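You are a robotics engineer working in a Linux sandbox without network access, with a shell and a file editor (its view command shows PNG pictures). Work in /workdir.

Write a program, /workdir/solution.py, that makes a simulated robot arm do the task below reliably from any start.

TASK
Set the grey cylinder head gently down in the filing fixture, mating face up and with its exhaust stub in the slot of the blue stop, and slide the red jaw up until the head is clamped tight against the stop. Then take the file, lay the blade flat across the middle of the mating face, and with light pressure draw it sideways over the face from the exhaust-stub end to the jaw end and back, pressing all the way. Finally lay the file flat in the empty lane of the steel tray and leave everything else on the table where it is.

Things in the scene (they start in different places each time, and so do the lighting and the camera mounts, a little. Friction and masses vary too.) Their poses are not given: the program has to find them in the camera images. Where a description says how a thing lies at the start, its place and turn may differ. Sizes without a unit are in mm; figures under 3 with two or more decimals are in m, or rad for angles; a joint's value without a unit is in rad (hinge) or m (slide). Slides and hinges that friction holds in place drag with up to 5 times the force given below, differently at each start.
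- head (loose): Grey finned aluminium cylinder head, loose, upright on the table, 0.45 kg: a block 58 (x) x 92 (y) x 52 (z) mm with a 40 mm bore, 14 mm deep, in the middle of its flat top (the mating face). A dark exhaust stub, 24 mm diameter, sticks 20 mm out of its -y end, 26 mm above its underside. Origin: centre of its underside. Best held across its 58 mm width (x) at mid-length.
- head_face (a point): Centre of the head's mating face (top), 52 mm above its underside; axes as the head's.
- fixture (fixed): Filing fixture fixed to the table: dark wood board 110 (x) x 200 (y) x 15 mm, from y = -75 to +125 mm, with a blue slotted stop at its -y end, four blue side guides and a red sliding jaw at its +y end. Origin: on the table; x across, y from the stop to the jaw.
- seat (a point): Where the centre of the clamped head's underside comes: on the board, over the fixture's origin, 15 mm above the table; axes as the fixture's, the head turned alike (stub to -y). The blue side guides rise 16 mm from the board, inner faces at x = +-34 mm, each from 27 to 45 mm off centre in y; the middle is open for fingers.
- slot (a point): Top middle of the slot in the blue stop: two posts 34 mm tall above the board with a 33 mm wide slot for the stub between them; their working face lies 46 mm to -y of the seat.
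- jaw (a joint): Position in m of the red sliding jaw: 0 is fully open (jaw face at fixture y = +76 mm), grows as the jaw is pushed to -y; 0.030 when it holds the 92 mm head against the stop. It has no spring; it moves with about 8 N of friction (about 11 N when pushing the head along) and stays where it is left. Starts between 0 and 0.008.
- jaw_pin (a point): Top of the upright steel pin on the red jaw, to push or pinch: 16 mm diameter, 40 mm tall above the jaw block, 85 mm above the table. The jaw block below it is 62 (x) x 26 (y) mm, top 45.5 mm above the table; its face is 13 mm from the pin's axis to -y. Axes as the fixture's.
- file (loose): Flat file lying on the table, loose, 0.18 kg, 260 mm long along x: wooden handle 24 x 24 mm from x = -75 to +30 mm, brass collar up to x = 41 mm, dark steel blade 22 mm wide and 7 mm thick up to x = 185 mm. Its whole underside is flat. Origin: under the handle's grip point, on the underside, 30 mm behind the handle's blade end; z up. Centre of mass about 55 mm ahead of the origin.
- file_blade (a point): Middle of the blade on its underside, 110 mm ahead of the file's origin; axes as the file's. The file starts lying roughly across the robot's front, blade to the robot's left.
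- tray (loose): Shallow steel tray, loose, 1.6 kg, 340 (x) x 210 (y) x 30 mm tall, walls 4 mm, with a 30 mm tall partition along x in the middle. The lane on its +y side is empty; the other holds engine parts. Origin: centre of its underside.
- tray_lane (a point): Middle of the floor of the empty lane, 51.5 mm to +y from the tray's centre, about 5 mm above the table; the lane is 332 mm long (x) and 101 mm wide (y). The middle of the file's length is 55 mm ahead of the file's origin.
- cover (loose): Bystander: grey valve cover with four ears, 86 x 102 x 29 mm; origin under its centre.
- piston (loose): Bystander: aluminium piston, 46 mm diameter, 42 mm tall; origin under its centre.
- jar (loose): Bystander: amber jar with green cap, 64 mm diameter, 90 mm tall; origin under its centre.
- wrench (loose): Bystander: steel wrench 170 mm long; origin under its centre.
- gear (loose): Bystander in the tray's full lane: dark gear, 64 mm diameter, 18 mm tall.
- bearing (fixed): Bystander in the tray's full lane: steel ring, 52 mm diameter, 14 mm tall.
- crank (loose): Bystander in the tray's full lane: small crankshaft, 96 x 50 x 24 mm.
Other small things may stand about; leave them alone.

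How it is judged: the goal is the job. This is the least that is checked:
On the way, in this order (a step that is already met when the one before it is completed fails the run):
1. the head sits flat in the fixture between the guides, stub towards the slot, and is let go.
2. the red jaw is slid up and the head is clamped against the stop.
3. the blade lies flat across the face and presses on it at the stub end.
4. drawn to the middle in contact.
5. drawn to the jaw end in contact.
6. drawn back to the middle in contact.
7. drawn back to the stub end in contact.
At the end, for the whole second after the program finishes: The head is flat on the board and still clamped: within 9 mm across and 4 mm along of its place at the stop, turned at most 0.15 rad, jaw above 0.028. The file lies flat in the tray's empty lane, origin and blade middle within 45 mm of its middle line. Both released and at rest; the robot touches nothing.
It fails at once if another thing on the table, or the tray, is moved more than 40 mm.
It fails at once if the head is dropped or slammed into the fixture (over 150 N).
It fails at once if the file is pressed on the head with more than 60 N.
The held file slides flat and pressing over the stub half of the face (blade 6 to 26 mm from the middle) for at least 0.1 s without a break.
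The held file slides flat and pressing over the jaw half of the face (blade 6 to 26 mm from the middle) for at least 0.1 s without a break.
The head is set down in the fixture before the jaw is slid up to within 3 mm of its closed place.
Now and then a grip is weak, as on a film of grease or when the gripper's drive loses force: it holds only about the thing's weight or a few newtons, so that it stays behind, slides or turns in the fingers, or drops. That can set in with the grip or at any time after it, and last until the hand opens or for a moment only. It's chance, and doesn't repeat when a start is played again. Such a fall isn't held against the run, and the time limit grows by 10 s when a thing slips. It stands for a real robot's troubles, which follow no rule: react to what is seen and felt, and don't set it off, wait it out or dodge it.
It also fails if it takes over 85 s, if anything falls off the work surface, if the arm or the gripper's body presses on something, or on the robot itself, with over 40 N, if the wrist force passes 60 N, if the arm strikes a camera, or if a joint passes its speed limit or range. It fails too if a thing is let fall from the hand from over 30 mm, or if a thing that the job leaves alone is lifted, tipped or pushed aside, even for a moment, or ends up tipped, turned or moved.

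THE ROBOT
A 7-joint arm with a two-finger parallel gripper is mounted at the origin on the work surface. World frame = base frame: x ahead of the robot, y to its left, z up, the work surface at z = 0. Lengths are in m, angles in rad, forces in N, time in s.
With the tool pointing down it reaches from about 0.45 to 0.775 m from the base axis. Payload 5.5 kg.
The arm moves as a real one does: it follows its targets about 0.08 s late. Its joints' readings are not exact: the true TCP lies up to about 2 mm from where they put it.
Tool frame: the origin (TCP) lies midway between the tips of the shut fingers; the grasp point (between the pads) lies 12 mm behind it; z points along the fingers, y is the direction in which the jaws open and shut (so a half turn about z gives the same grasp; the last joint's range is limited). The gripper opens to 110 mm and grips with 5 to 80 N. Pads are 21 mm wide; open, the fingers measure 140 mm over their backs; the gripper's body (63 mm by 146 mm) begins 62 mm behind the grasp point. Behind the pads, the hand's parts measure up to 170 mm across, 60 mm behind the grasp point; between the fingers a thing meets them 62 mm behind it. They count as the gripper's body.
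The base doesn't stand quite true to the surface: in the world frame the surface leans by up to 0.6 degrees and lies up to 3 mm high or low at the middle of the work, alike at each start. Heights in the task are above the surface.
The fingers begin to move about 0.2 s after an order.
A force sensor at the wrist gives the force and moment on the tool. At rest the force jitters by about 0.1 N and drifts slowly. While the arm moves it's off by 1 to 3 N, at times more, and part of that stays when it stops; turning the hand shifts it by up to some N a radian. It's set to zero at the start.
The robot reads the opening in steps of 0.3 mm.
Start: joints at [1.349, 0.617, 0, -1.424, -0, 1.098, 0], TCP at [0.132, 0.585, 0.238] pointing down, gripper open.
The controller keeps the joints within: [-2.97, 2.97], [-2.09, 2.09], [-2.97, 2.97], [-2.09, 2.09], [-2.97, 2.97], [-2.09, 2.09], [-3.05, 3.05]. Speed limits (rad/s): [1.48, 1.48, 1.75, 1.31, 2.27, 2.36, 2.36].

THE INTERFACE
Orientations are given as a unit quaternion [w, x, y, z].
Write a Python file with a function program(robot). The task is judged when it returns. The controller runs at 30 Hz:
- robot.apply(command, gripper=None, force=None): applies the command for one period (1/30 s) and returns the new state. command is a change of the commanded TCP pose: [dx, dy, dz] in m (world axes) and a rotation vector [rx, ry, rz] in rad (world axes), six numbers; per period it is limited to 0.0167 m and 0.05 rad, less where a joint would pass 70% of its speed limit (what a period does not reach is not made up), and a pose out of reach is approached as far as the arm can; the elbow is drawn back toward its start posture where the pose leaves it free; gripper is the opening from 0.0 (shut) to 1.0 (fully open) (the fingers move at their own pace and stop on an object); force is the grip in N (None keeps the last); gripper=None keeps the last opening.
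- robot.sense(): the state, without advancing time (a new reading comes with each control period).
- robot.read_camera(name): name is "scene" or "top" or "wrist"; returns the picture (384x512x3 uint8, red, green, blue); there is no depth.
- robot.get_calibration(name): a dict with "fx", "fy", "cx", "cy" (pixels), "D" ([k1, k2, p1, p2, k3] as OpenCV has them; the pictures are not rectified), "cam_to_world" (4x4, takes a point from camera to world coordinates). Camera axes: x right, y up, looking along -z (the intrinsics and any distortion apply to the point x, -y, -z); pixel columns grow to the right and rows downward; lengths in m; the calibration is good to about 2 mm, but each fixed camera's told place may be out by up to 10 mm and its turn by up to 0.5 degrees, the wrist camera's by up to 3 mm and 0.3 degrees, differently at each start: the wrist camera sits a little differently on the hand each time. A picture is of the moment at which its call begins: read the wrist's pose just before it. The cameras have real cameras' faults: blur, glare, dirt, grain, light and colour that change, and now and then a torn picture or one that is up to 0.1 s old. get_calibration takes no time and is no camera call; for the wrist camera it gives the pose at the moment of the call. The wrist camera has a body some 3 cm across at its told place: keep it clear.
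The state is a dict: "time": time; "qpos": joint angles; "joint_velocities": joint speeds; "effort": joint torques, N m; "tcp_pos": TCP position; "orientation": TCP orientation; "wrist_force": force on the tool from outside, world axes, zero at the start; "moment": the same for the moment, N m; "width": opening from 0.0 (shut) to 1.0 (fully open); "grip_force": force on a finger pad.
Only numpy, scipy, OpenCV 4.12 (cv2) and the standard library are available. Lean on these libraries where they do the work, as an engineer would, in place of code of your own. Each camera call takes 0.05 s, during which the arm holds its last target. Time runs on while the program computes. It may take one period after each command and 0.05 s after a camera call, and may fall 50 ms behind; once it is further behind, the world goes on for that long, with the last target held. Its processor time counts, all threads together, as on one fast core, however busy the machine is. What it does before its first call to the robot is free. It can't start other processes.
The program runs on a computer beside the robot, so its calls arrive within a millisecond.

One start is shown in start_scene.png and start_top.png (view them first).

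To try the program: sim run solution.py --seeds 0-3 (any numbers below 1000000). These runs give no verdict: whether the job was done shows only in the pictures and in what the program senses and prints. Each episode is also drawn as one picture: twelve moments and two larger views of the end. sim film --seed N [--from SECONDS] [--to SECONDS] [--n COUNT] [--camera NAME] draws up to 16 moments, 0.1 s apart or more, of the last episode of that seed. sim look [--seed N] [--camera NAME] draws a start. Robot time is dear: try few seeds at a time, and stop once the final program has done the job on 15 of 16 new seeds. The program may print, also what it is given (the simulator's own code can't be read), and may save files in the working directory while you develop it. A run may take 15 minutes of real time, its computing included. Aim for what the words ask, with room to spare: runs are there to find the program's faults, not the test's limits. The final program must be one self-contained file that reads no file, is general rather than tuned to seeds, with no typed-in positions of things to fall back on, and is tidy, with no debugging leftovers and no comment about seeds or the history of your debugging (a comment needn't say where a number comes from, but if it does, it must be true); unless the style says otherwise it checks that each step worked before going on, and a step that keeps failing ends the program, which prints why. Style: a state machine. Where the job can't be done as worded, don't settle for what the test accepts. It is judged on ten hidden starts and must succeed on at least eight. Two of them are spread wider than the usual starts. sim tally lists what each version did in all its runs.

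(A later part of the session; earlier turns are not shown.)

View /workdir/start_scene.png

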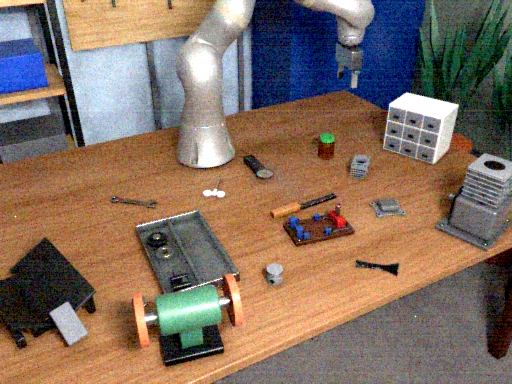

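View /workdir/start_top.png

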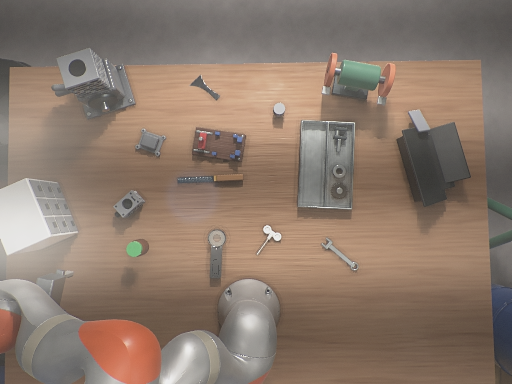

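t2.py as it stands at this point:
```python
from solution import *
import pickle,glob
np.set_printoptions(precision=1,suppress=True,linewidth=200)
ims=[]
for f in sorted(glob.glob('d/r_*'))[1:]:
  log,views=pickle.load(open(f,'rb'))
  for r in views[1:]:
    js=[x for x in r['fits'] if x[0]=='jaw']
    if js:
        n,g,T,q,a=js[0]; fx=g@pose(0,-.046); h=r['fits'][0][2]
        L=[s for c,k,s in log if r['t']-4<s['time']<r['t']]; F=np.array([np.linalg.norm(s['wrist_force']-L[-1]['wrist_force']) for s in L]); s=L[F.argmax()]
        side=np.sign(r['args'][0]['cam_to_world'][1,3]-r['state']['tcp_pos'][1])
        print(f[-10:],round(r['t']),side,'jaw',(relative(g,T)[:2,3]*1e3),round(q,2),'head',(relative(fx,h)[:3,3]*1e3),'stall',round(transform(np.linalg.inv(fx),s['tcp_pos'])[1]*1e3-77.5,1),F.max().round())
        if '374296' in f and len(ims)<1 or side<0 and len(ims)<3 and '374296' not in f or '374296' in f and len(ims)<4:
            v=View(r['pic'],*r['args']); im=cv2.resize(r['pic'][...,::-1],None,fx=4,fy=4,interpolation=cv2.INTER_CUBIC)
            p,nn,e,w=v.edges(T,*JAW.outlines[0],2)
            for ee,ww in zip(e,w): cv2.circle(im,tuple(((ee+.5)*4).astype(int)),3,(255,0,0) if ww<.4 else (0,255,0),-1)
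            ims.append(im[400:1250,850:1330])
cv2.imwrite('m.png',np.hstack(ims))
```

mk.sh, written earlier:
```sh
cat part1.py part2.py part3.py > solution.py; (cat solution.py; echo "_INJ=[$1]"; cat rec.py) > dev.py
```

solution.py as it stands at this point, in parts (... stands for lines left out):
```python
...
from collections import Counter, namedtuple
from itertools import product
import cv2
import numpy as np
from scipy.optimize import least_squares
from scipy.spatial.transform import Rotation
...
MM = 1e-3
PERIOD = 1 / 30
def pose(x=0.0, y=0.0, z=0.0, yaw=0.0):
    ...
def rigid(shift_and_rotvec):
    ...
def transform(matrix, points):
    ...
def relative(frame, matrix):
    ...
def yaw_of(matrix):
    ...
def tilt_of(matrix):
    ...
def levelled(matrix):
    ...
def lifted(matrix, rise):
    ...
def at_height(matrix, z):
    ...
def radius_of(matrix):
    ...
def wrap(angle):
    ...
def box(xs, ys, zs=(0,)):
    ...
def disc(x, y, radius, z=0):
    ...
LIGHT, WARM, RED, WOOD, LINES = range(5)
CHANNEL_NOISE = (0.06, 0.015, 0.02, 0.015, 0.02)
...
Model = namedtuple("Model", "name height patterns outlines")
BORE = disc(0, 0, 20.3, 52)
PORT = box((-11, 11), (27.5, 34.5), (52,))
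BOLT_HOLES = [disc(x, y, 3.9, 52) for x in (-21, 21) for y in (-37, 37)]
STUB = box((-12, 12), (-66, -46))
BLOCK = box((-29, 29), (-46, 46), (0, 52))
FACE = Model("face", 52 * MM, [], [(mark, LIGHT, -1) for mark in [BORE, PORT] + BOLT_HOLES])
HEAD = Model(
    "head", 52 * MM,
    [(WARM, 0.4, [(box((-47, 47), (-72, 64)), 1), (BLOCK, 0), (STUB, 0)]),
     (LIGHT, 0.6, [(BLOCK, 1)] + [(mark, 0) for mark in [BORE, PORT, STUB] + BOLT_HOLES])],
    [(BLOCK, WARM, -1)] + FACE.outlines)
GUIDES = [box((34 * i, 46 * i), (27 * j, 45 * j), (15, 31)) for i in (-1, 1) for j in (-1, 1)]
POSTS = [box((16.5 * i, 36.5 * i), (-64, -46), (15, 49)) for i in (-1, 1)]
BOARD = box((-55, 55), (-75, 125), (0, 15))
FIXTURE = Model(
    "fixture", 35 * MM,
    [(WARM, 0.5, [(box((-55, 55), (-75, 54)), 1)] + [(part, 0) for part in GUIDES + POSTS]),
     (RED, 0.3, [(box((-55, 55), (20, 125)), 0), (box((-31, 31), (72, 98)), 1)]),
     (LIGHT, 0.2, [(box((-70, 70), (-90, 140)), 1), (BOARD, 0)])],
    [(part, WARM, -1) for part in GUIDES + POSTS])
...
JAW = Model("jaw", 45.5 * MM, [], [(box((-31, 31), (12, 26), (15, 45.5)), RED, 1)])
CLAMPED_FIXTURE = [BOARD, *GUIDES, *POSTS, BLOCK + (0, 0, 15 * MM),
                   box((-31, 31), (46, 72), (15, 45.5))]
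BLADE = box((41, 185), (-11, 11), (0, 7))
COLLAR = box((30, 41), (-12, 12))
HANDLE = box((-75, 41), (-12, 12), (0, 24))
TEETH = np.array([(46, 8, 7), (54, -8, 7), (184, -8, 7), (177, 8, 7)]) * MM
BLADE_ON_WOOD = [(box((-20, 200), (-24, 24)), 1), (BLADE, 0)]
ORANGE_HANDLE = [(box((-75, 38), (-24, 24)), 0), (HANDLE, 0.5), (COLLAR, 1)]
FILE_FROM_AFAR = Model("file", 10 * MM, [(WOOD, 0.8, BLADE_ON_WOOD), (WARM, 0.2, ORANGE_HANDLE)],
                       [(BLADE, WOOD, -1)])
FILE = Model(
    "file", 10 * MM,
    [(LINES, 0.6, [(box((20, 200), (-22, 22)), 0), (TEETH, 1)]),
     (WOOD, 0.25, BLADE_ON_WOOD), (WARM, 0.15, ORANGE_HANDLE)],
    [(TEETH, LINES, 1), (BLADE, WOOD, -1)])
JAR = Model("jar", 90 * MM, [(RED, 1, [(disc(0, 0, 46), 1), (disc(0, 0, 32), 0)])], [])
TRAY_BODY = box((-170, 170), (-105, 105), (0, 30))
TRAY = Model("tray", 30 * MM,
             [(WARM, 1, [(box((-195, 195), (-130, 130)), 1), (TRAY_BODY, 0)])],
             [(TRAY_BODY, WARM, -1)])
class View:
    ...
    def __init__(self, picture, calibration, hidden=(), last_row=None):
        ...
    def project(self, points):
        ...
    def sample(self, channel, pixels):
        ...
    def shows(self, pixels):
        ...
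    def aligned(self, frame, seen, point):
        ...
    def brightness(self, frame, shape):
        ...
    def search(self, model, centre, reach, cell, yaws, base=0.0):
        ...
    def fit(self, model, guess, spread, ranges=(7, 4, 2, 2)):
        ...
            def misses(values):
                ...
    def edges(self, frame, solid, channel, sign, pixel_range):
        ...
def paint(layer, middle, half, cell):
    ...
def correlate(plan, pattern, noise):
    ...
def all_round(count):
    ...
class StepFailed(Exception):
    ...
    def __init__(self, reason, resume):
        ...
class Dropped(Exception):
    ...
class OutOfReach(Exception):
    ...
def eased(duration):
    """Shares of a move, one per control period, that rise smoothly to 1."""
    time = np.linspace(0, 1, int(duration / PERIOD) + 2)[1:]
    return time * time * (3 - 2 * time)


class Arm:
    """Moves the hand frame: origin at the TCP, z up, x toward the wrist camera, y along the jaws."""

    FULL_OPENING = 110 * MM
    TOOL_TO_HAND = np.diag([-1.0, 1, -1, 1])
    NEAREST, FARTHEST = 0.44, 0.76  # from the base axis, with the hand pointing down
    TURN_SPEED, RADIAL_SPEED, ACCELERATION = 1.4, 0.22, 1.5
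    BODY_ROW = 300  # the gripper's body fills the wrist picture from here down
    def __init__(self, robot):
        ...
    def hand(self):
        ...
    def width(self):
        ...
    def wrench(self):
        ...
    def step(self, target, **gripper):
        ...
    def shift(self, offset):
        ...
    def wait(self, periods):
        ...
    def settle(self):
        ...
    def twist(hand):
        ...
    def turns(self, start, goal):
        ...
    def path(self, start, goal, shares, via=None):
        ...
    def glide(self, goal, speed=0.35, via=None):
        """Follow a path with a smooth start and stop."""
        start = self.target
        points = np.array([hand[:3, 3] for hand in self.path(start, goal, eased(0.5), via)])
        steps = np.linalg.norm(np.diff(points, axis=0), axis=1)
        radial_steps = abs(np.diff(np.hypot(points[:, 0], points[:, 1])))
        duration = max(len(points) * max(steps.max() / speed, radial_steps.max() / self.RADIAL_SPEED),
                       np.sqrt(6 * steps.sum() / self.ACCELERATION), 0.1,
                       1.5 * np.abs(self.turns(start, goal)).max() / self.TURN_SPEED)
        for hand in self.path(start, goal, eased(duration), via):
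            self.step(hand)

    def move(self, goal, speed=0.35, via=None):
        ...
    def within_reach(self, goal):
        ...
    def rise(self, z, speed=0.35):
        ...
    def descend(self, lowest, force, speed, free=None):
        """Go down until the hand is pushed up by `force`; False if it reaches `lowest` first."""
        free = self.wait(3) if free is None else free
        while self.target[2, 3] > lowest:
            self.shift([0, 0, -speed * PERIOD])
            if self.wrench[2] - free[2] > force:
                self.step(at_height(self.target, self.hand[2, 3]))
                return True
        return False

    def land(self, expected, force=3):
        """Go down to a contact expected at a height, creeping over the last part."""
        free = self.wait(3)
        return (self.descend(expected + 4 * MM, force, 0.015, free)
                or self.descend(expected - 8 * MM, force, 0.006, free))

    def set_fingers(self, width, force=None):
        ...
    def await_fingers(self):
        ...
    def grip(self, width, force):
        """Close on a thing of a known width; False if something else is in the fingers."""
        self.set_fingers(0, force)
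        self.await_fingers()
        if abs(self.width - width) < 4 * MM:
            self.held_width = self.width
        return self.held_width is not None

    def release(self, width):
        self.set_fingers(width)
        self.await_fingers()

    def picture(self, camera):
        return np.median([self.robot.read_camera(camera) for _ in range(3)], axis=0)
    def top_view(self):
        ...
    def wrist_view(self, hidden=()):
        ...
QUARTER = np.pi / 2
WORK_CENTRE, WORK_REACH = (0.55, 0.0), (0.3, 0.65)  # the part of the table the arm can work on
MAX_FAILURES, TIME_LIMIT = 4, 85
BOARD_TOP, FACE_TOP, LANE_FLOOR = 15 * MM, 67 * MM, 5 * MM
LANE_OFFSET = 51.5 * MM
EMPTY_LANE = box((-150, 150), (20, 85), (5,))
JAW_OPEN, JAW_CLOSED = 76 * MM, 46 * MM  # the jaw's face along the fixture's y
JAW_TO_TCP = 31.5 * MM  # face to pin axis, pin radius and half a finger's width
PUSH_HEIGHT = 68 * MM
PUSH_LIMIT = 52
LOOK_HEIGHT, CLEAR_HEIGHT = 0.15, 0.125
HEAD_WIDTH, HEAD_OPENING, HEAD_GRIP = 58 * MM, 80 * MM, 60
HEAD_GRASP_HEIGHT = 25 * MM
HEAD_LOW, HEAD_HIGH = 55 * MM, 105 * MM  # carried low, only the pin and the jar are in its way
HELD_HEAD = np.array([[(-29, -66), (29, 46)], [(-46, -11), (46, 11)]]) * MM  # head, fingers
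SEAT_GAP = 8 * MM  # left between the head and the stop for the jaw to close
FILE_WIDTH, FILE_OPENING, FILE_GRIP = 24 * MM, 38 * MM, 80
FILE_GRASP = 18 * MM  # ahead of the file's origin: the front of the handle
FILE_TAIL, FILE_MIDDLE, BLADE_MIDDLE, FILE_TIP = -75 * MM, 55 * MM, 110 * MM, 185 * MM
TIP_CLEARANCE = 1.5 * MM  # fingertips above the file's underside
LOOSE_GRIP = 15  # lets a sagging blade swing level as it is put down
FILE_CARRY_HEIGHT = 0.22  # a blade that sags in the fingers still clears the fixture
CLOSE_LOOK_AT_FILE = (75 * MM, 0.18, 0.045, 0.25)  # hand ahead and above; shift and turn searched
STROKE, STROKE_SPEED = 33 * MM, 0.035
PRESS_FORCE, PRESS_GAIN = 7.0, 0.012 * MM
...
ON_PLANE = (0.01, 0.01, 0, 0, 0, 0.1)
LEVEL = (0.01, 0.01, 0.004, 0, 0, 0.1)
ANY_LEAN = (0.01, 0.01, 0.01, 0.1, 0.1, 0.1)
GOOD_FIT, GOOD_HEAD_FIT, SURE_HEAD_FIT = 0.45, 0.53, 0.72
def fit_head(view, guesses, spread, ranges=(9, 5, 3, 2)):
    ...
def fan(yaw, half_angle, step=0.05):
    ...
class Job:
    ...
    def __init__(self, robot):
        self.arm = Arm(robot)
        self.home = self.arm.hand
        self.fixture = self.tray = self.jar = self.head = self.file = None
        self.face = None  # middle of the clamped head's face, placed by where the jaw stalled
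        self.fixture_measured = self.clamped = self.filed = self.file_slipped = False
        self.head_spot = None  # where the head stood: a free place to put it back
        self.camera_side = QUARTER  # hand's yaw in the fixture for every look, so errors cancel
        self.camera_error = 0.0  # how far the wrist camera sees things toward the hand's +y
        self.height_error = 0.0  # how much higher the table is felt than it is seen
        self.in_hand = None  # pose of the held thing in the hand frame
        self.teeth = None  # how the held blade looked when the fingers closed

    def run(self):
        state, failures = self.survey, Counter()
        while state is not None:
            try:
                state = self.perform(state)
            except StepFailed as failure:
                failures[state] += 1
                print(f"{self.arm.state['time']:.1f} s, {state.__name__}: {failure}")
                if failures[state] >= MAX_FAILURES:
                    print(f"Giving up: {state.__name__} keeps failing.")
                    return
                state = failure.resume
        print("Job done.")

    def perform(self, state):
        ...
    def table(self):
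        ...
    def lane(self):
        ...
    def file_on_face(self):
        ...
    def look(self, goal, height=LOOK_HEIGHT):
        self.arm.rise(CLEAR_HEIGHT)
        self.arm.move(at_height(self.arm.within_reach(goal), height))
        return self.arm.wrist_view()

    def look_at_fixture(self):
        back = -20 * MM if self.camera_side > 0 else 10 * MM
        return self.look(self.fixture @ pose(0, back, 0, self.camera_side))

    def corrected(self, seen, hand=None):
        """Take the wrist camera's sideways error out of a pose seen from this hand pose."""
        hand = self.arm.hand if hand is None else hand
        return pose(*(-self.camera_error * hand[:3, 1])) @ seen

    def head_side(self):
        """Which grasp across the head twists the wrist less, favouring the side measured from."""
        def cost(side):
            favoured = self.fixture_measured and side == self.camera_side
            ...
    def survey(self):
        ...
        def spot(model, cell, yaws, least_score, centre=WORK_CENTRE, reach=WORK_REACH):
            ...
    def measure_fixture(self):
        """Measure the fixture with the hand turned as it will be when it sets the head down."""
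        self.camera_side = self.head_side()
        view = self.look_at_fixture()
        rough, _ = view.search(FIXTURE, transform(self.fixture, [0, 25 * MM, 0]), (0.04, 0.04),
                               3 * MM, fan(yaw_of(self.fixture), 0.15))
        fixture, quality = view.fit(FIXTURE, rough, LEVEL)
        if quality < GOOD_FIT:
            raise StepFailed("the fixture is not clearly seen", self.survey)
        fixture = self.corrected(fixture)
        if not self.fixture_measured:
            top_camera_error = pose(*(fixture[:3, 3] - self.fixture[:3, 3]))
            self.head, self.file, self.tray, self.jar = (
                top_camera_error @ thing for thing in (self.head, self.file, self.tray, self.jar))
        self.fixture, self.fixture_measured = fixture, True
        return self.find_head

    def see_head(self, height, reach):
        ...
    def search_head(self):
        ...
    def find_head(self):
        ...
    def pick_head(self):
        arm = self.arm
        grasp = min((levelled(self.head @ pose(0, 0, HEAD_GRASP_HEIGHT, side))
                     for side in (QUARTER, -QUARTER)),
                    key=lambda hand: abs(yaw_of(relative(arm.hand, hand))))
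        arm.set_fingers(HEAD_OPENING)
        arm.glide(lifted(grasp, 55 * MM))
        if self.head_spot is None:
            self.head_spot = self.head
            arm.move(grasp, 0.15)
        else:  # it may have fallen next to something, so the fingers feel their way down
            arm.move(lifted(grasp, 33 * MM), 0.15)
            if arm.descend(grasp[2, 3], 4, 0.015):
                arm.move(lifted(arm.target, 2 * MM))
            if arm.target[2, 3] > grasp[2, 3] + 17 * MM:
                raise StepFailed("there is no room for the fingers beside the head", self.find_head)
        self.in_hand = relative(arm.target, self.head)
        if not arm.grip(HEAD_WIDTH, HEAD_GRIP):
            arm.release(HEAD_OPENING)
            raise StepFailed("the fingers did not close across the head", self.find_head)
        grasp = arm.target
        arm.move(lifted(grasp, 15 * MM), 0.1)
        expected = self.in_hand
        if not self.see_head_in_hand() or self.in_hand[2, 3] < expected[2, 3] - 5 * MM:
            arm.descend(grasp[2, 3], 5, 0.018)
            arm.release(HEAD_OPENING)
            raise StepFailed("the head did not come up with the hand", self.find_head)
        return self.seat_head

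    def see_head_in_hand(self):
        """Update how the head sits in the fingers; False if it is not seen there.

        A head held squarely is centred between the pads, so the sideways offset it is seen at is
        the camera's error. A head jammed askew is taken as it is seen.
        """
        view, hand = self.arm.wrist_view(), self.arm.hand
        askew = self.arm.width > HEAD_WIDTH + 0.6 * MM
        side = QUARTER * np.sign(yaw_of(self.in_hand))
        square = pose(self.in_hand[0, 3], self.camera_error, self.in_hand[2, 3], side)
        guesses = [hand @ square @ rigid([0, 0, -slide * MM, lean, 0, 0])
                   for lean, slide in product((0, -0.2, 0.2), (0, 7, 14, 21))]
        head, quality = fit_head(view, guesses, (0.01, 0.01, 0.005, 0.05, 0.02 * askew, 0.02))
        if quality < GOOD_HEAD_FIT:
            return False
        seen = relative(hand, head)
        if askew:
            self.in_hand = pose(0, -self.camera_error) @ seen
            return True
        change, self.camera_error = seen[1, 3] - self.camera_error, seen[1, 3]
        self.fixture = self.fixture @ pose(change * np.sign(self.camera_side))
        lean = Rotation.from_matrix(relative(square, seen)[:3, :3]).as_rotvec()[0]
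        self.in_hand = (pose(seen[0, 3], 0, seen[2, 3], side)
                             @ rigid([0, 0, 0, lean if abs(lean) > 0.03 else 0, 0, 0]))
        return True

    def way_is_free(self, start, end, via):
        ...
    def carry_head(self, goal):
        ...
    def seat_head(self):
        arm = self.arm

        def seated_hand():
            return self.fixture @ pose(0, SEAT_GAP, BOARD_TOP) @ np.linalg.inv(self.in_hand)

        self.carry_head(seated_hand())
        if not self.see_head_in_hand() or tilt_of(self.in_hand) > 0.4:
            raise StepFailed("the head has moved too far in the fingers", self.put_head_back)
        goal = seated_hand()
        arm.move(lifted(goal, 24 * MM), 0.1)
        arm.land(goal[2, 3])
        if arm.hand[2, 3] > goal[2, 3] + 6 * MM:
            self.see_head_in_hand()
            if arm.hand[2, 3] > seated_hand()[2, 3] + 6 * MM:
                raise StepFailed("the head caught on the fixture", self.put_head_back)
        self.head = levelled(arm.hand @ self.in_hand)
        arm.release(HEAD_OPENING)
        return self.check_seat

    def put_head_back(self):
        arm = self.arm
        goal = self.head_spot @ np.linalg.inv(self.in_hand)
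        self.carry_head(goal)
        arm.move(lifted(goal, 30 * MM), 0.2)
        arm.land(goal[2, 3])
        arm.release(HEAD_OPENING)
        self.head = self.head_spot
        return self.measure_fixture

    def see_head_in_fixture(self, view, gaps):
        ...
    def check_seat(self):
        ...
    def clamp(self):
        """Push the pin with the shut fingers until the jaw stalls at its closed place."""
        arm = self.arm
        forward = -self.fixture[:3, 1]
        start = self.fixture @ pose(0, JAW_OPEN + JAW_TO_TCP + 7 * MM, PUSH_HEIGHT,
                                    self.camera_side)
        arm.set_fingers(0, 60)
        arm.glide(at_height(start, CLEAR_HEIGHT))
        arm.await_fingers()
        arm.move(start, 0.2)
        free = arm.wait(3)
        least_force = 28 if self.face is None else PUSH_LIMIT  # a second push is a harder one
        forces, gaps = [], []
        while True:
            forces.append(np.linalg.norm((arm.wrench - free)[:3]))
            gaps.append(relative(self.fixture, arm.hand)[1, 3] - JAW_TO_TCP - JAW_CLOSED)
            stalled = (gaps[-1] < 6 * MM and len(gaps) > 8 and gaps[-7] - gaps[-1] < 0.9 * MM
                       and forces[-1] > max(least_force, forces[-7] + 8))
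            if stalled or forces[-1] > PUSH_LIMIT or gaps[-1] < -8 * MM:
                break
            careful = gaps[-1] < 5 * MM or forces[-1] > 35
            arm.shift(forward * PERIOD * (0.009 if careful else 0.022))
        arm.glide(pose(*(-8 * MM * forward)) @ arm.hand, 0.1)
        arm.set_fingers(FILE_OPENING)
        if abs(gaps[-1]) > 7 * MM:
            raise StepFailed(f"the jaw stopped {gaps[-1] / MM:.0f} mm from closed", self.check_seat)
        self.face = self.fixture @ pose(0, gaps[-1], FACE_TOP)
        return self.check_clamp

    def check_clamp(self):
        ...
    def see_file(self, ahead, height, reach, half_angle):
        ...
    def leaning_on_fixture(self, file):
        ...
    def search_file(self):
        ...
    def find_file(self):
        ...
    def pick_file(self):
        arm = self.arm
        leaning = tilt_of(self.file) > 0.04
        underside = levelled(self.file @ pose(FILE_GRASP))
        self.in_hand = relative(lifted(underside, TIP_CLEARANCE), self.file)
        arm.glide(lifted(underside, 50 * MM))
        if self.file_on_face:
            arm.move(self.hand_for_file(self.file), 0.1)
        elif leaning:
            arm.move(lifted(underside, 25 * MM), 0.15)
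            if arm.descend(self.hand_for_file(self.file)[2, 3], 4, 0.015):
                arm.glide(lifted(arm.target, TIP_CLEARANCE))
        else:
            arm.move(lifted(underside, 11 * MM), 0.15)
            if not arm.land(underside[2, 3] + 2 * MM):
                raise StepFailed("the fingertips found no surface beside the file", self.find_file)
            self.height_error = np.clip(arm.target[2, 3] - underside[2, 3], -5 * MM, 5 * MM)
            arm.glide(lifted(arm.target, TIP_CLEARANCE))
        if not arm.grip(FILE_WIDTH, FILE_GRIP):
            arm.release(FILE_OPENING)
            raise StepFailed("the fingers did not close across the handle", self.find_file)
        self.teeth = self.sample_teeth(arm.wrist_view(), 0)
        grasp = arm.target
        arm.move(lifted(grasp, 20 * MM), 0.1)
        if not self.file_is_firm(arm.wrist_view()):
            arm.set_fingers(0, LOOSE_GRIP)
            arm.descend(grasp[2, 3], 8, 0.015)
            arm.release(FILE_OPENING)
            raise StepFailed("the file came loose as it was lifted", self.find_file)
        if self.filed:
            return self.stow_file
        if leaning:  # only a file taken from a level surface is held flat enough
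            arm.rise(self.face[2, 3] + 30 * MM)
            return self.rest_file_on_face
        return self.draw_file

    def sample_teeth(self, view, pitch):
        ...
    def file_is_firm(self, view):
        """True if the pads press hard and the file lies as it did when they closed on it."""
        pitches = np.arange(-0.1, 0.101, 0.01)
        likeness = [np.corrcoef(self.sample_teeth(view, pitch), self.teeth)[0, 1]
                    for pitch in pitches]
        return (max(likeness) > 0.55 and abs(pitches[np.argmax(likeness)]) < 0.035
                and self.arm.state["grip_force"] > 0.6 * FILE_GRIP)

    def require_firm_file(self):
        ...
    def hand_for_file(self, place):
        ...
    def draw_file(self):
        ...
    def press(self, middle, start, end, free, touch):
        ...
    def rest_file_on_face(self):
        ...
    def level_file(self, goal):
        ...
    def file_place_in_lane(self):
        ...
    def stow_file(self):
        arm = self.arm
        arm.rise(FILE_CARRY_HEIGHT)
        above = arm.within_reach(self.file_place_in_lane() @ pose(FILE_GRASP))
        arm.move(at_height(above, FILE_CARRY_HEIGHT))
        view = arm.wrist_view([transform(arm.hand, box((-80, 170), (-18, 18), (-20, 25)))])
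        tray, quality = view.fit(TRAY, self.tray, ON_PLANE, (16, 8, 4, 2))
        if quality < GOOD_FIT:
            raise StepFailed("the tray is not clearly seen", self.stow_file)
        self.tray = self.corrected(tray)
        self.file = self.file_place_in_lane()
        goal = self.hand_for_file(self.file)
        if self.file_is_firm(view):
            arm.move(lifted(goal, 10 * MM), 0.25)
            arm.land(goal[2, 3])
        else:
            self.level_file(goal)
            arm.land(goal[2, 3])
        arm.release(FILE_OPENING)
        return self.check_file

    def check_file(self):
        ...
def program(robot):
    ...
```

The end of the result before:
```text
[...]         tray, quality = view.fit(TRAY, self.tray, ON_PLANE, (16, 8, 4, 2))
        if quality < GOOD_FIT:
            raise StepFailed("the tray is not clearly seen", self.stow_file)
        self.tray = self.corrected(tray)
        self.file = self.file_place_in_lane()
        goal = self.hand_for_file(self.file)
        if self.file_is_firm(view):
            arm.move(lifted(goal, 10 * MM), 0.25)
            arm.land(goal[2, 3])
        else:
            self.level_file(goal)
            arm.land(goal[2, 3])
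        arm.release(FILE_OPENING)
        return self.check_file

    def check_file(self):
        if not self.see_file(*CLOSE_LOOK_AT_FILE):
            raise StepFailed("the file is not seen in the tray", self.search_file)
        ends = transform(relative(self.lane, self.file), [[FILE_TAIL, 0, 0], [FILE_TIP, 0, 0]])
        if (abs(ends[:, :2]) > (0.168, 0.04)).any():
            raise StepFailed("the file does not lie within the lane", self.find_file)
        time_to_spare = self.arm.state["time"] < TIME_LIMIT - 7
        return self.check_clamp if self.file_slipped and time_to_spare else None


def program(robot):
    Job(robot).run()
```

```bash
cd /workdir; python3 - <<'E'
def rep(s,a,b):
    assert a in s,a
    return s.replace(a,b)
s=open('part2.py').read()
s=rep(s,'''"""Moves the hand frame: origin at the TCP, z up, x toward the wrist camera, y along the jaws."""''','''"""Moves the hand frame: origin at the TCP, z up, x toward the camera, y along the jaws."""''')
s=rep(s,'''        duration = max(len(points) * max(steps.max() / speed, radial_steps.max() / self.RADIAL_SPEED),
''','''        duration = max(len(points) * steps.max() / speed,
                       len(points) * radial_steps.max() / self.RADIAL_SPEED,
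''')
s=rep(s,'''    def land(self, expected, force=3):''','''    def land(self, expected):''')
s=rep(s,"4 * MM, force, 0.015","4 * MM, 3, 0.015").replace("8 * MM, force, 0.006","8 * MM, 3, 0.006")
s=rep(s,'''                self.step(at_height(self.target, self.hand[2, 3]))
                return True
''','''                self.step(at_height(self.target, self.hand[2, 3]))
                if self.wrench[2] - free[2] > 0.6 * force:  # not just a blip of the sensor
                    return True
''')
s=rep(s,'''    def release(''','''    def grips_with(self, force):
        return self.state["grip_force"] > 0.6 * force

    def release(''')
open('part2.py','w').write(s)
s=open('part3.py').read()
s=rep(s,'''        state, failures = self.survey, Counter()
''','''        state = self.survey
''').replace("failures[state]","self.failures[state]")
s=rep(s,"        self.home = self.arm.hand\n","        self.home = self.arm.hand\n        self.failures = Counter()\n")
s=rep(s,'''        self.arm.rise(CLEAR_HEIGHT)
        self.arm.move(at_height(self.arm.within_reach(goal), height))''','''        """Take a wrist picture; each failure shifts the viewpoint, in case of glare or dirt."""
        aside = pose(0, (0, 12, -12)[sum(self.failures.values()) % 3] * MM)
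        self.arm.rise(CLEAR_HEIGHT)
        self.arm.move(at_height(self.arm.within_reach(goal @ aside), height))''')
s=rep(s,'''    def corrected(self, seen, hand=None):
        """Take the wrist camera's sideways error out of a pose seen from this hand pose."""
        hand = self.arm.hand if hand is None else hand
        return pose(*(-self.camera_error * hand[:3, 1])) @ seen''','''    def corrected(self, seen):
        """Take the wrist camera's sideways error out of a pose seen from where the hand is now."""
        return pose(*(-self.camera_error * self.arm.hand[:3, 1])) @ seen''')
s=rep(s,'''        expected = self.in_hand
        if not self.see_head_in_hand() or self.in_hand[2, 3] < expected[2, 3] - 5 * MM:
            arm.descend(grasp[2, 3], 5, 0.018)
''','''        lowest = self.in_hand[2, 3] - 5 * MM
        if not (arm.grips_with(HEAD_GRIP) and self.see_head_in_hand()
                and self.in_hand[2, 3] > lowest):
            arm.descend(grasp[2, 3], 5, 0.015)
''').replace('"the head did not come up with the hand"','"the head came loose as it was lifted"')
s=rep(s,"                             @ rigid([0, 0, 0, lean if","                        @ rigid([0, 0, 0, lean if")
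s=rep(s,'self.arm.state["grip_force"] > 0.6 * FILE_GRIP','self.arm.grips_with(FILE_GRIP)')
s=rep(s,"        while True:\n            forces","        for _ in range(int(8 / PERIOD)):\n            forces")
s=rep(s,'''        if quality < GOOD_FIT:
            raise StepFailed("the tray is not clearly seen", self.stow_file)
        self.tray = self.corrected(tray)
''','''        if quality > GOOD_FIT:  # otherwise the top camera's estimate stands
            self.tray = self.corrected(tray)
''')
s=rep(s,'''            arm.land(goal[2, 3])
        else:
            self.level_file(goal)
            arm.land(goal[2, 3])
''','''        else:
            self.level_file(goal)
        arm.land(goal[2, 3])
''')
s=rep(s,"            arm.rise(self.face[2, 3] + 30 * MM)\n","            sag = max(0, -transform(self.in_hand, [FILE_TIP, 0, 0])[2])\n            arm.rise(self.face[2, 3] + 30 * MM + sag)\n")
open('part3.py','w').write(s)
E
sh mk.sh; awk 'length>100{print FILENAME":"FNR": "length}' solution.py; python3 -m pyflakes solution.py
cat > t2.py <<'E'
from solution import *
import pickle,glob,sys
np.set_printoptions(precision=1,suppress=True,linewidth=200)
def hand(s):
    T=np.eye(4);T[:3,:3]=Rotation.from_quat(s['orientation'],scalar_first=True).as_matrix();T[:3,3]=s['tcp_pos'];return T@np.diag([-1.,1,-1,1])
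for f in sorted(glob.glob(sys.argv[1])):
  log,views=pickle.load(open(f,'rb'))
  C=np.array([c for c,k,s in log]); F=np.array([s['wrist_force'][2] for c,k,s in log]); t=np.array([s['time'] for c,k,s in log])
  d=(abs(C[:,2]+.0005)<1e-6)|(abs(C[:,2]+.0002)<1e-6); noise=[]
  for i in np.where(d[1:]&~d[:-1])[0]+1:
    j=i
    while j<len(d) and d[j]: j+=1
    if j-i>8: noise.append(abs(F[i:j-5]-F[i-3:i].mean()).max())
  # last stroke: the view before the tray view
  ti=[i for i,r in enumerate(views) if i and any(x[0]=='tray' for x in r['fits'])]
  if not ti: continue
  e,h=views[ti[0]-1],views[ti[0]-2]
  free=F[(t>h['t'])][:4].mean(); k=(t>e['t']-5.7)&(t<e['t']); P=F[k]-free
  v=View(h['pic'],h['args'][0],[transform(hand(h['state']),box((-80,170),(-14,14),(0,8)))],300)
  hd,q=v.fit(FACE,hand(h['state'])@pose(.092,0,-.0595,0),LEVEL,(12,7,4,2)); o=relative(hand(h['state']),hd)[:3,3]
  # blade centre in same picture
  v=View(h['pic'],h['args'][0],[],300); b,_=v.fit(FILE._replace(outlines=[(box((48,75),(-11,11),(0,7)),WOOD,-1)]),hand(h['state'])@pose(-.018,0,-.0015),(0,.01,0,0,0,0)); by=relative(hand(h['state']),b)[1,3]
  print(f[-10:],'descent noise',np.array(noise),'press',P.min().round(1),P.mean().round(1),P.max().round(1),'face-blade dx,dy',np.array([o[0]-.092,o[1]-by])*1e3,round(q,2))
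E
python3 t2.py 'd/r_*'
```

```text
042.56.pkl descent noise [0.7 0.9 0.9 0.6] press 5.1 6.9 8.1 face-blade dx,dy [-1.9 -1.8] 0.81
371336.pkl descent noise [0.7 0.6 0.6 0.8] press 5.2 7.0 8.2 face-blade dx,dy [-0.3  0.5] 0.76
381784.pkl descent noise [1.3 0.6 0.6 0.9] press 5.1 6.9 8.5 face-blade dx,dy [1.3 0.2] 0.81
396386.pkl descent noise [0.8 0.9 0.8 0.8] press 5.7 6.9 8.3 face-blade dx,dy [-0.7  0.6] 0.76
406905.pkl descent noise [1.3 0.5 0.6 0.8] press 5.3 6.9 8.3 face-blade dx,dy [-1.   0.9] 0.88
366012.pkl descent noise [0.8 0.7 1.1 0.9 1.3 0.8 0.4 0.6 0.7] press 4.9 6.9 9.4 face-blade dx,dy [-1.2  0.7] 0.86
401273.pkl descent noise [0.9 0.8 0.7 2.8 0.6 0.9] press 4.3 6.9 8.5 face-blade dx,dy [-1.4  0. ] 0.82
383851.pkl descent noise [1.1 0.6 0.8 0.6 0.6] press 4.6 6.9 8.4 face-blade dx,dy [-0.7  0.6] 0.82
408145.pkl descent noise [0.9 0.7 0.7 1.  0.7] press 3.0 6.4 8.9 face-blade dx,dy [-3.3  0. ] 0.81
387284.pkl descent noise [0.9 0.7 1.7 0.8 0.5] press 4.7 6.8 8.5 face-blade dx,dy [0.2 0.9] 0.94
405960.pkl descent noise [1.2 0.6 0.8 0.7 1.1 0.7 0.7] press 4.3 6.8 8.3 face-blade dx,dy [-0.7  0.3] 0.79
378869.pkl descent noise [0.8 0.8 0.5 0.6] press 4.3 6.9 8.8 face-blade dx,dy [1.3 0.8] 0.81
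403143.pkl descent noise [1.1 0.7 0.6 0.4 0.6] press 4.8 7.1 9.2 face-blade dx,dy [-2.5  0.7] 0.86
```

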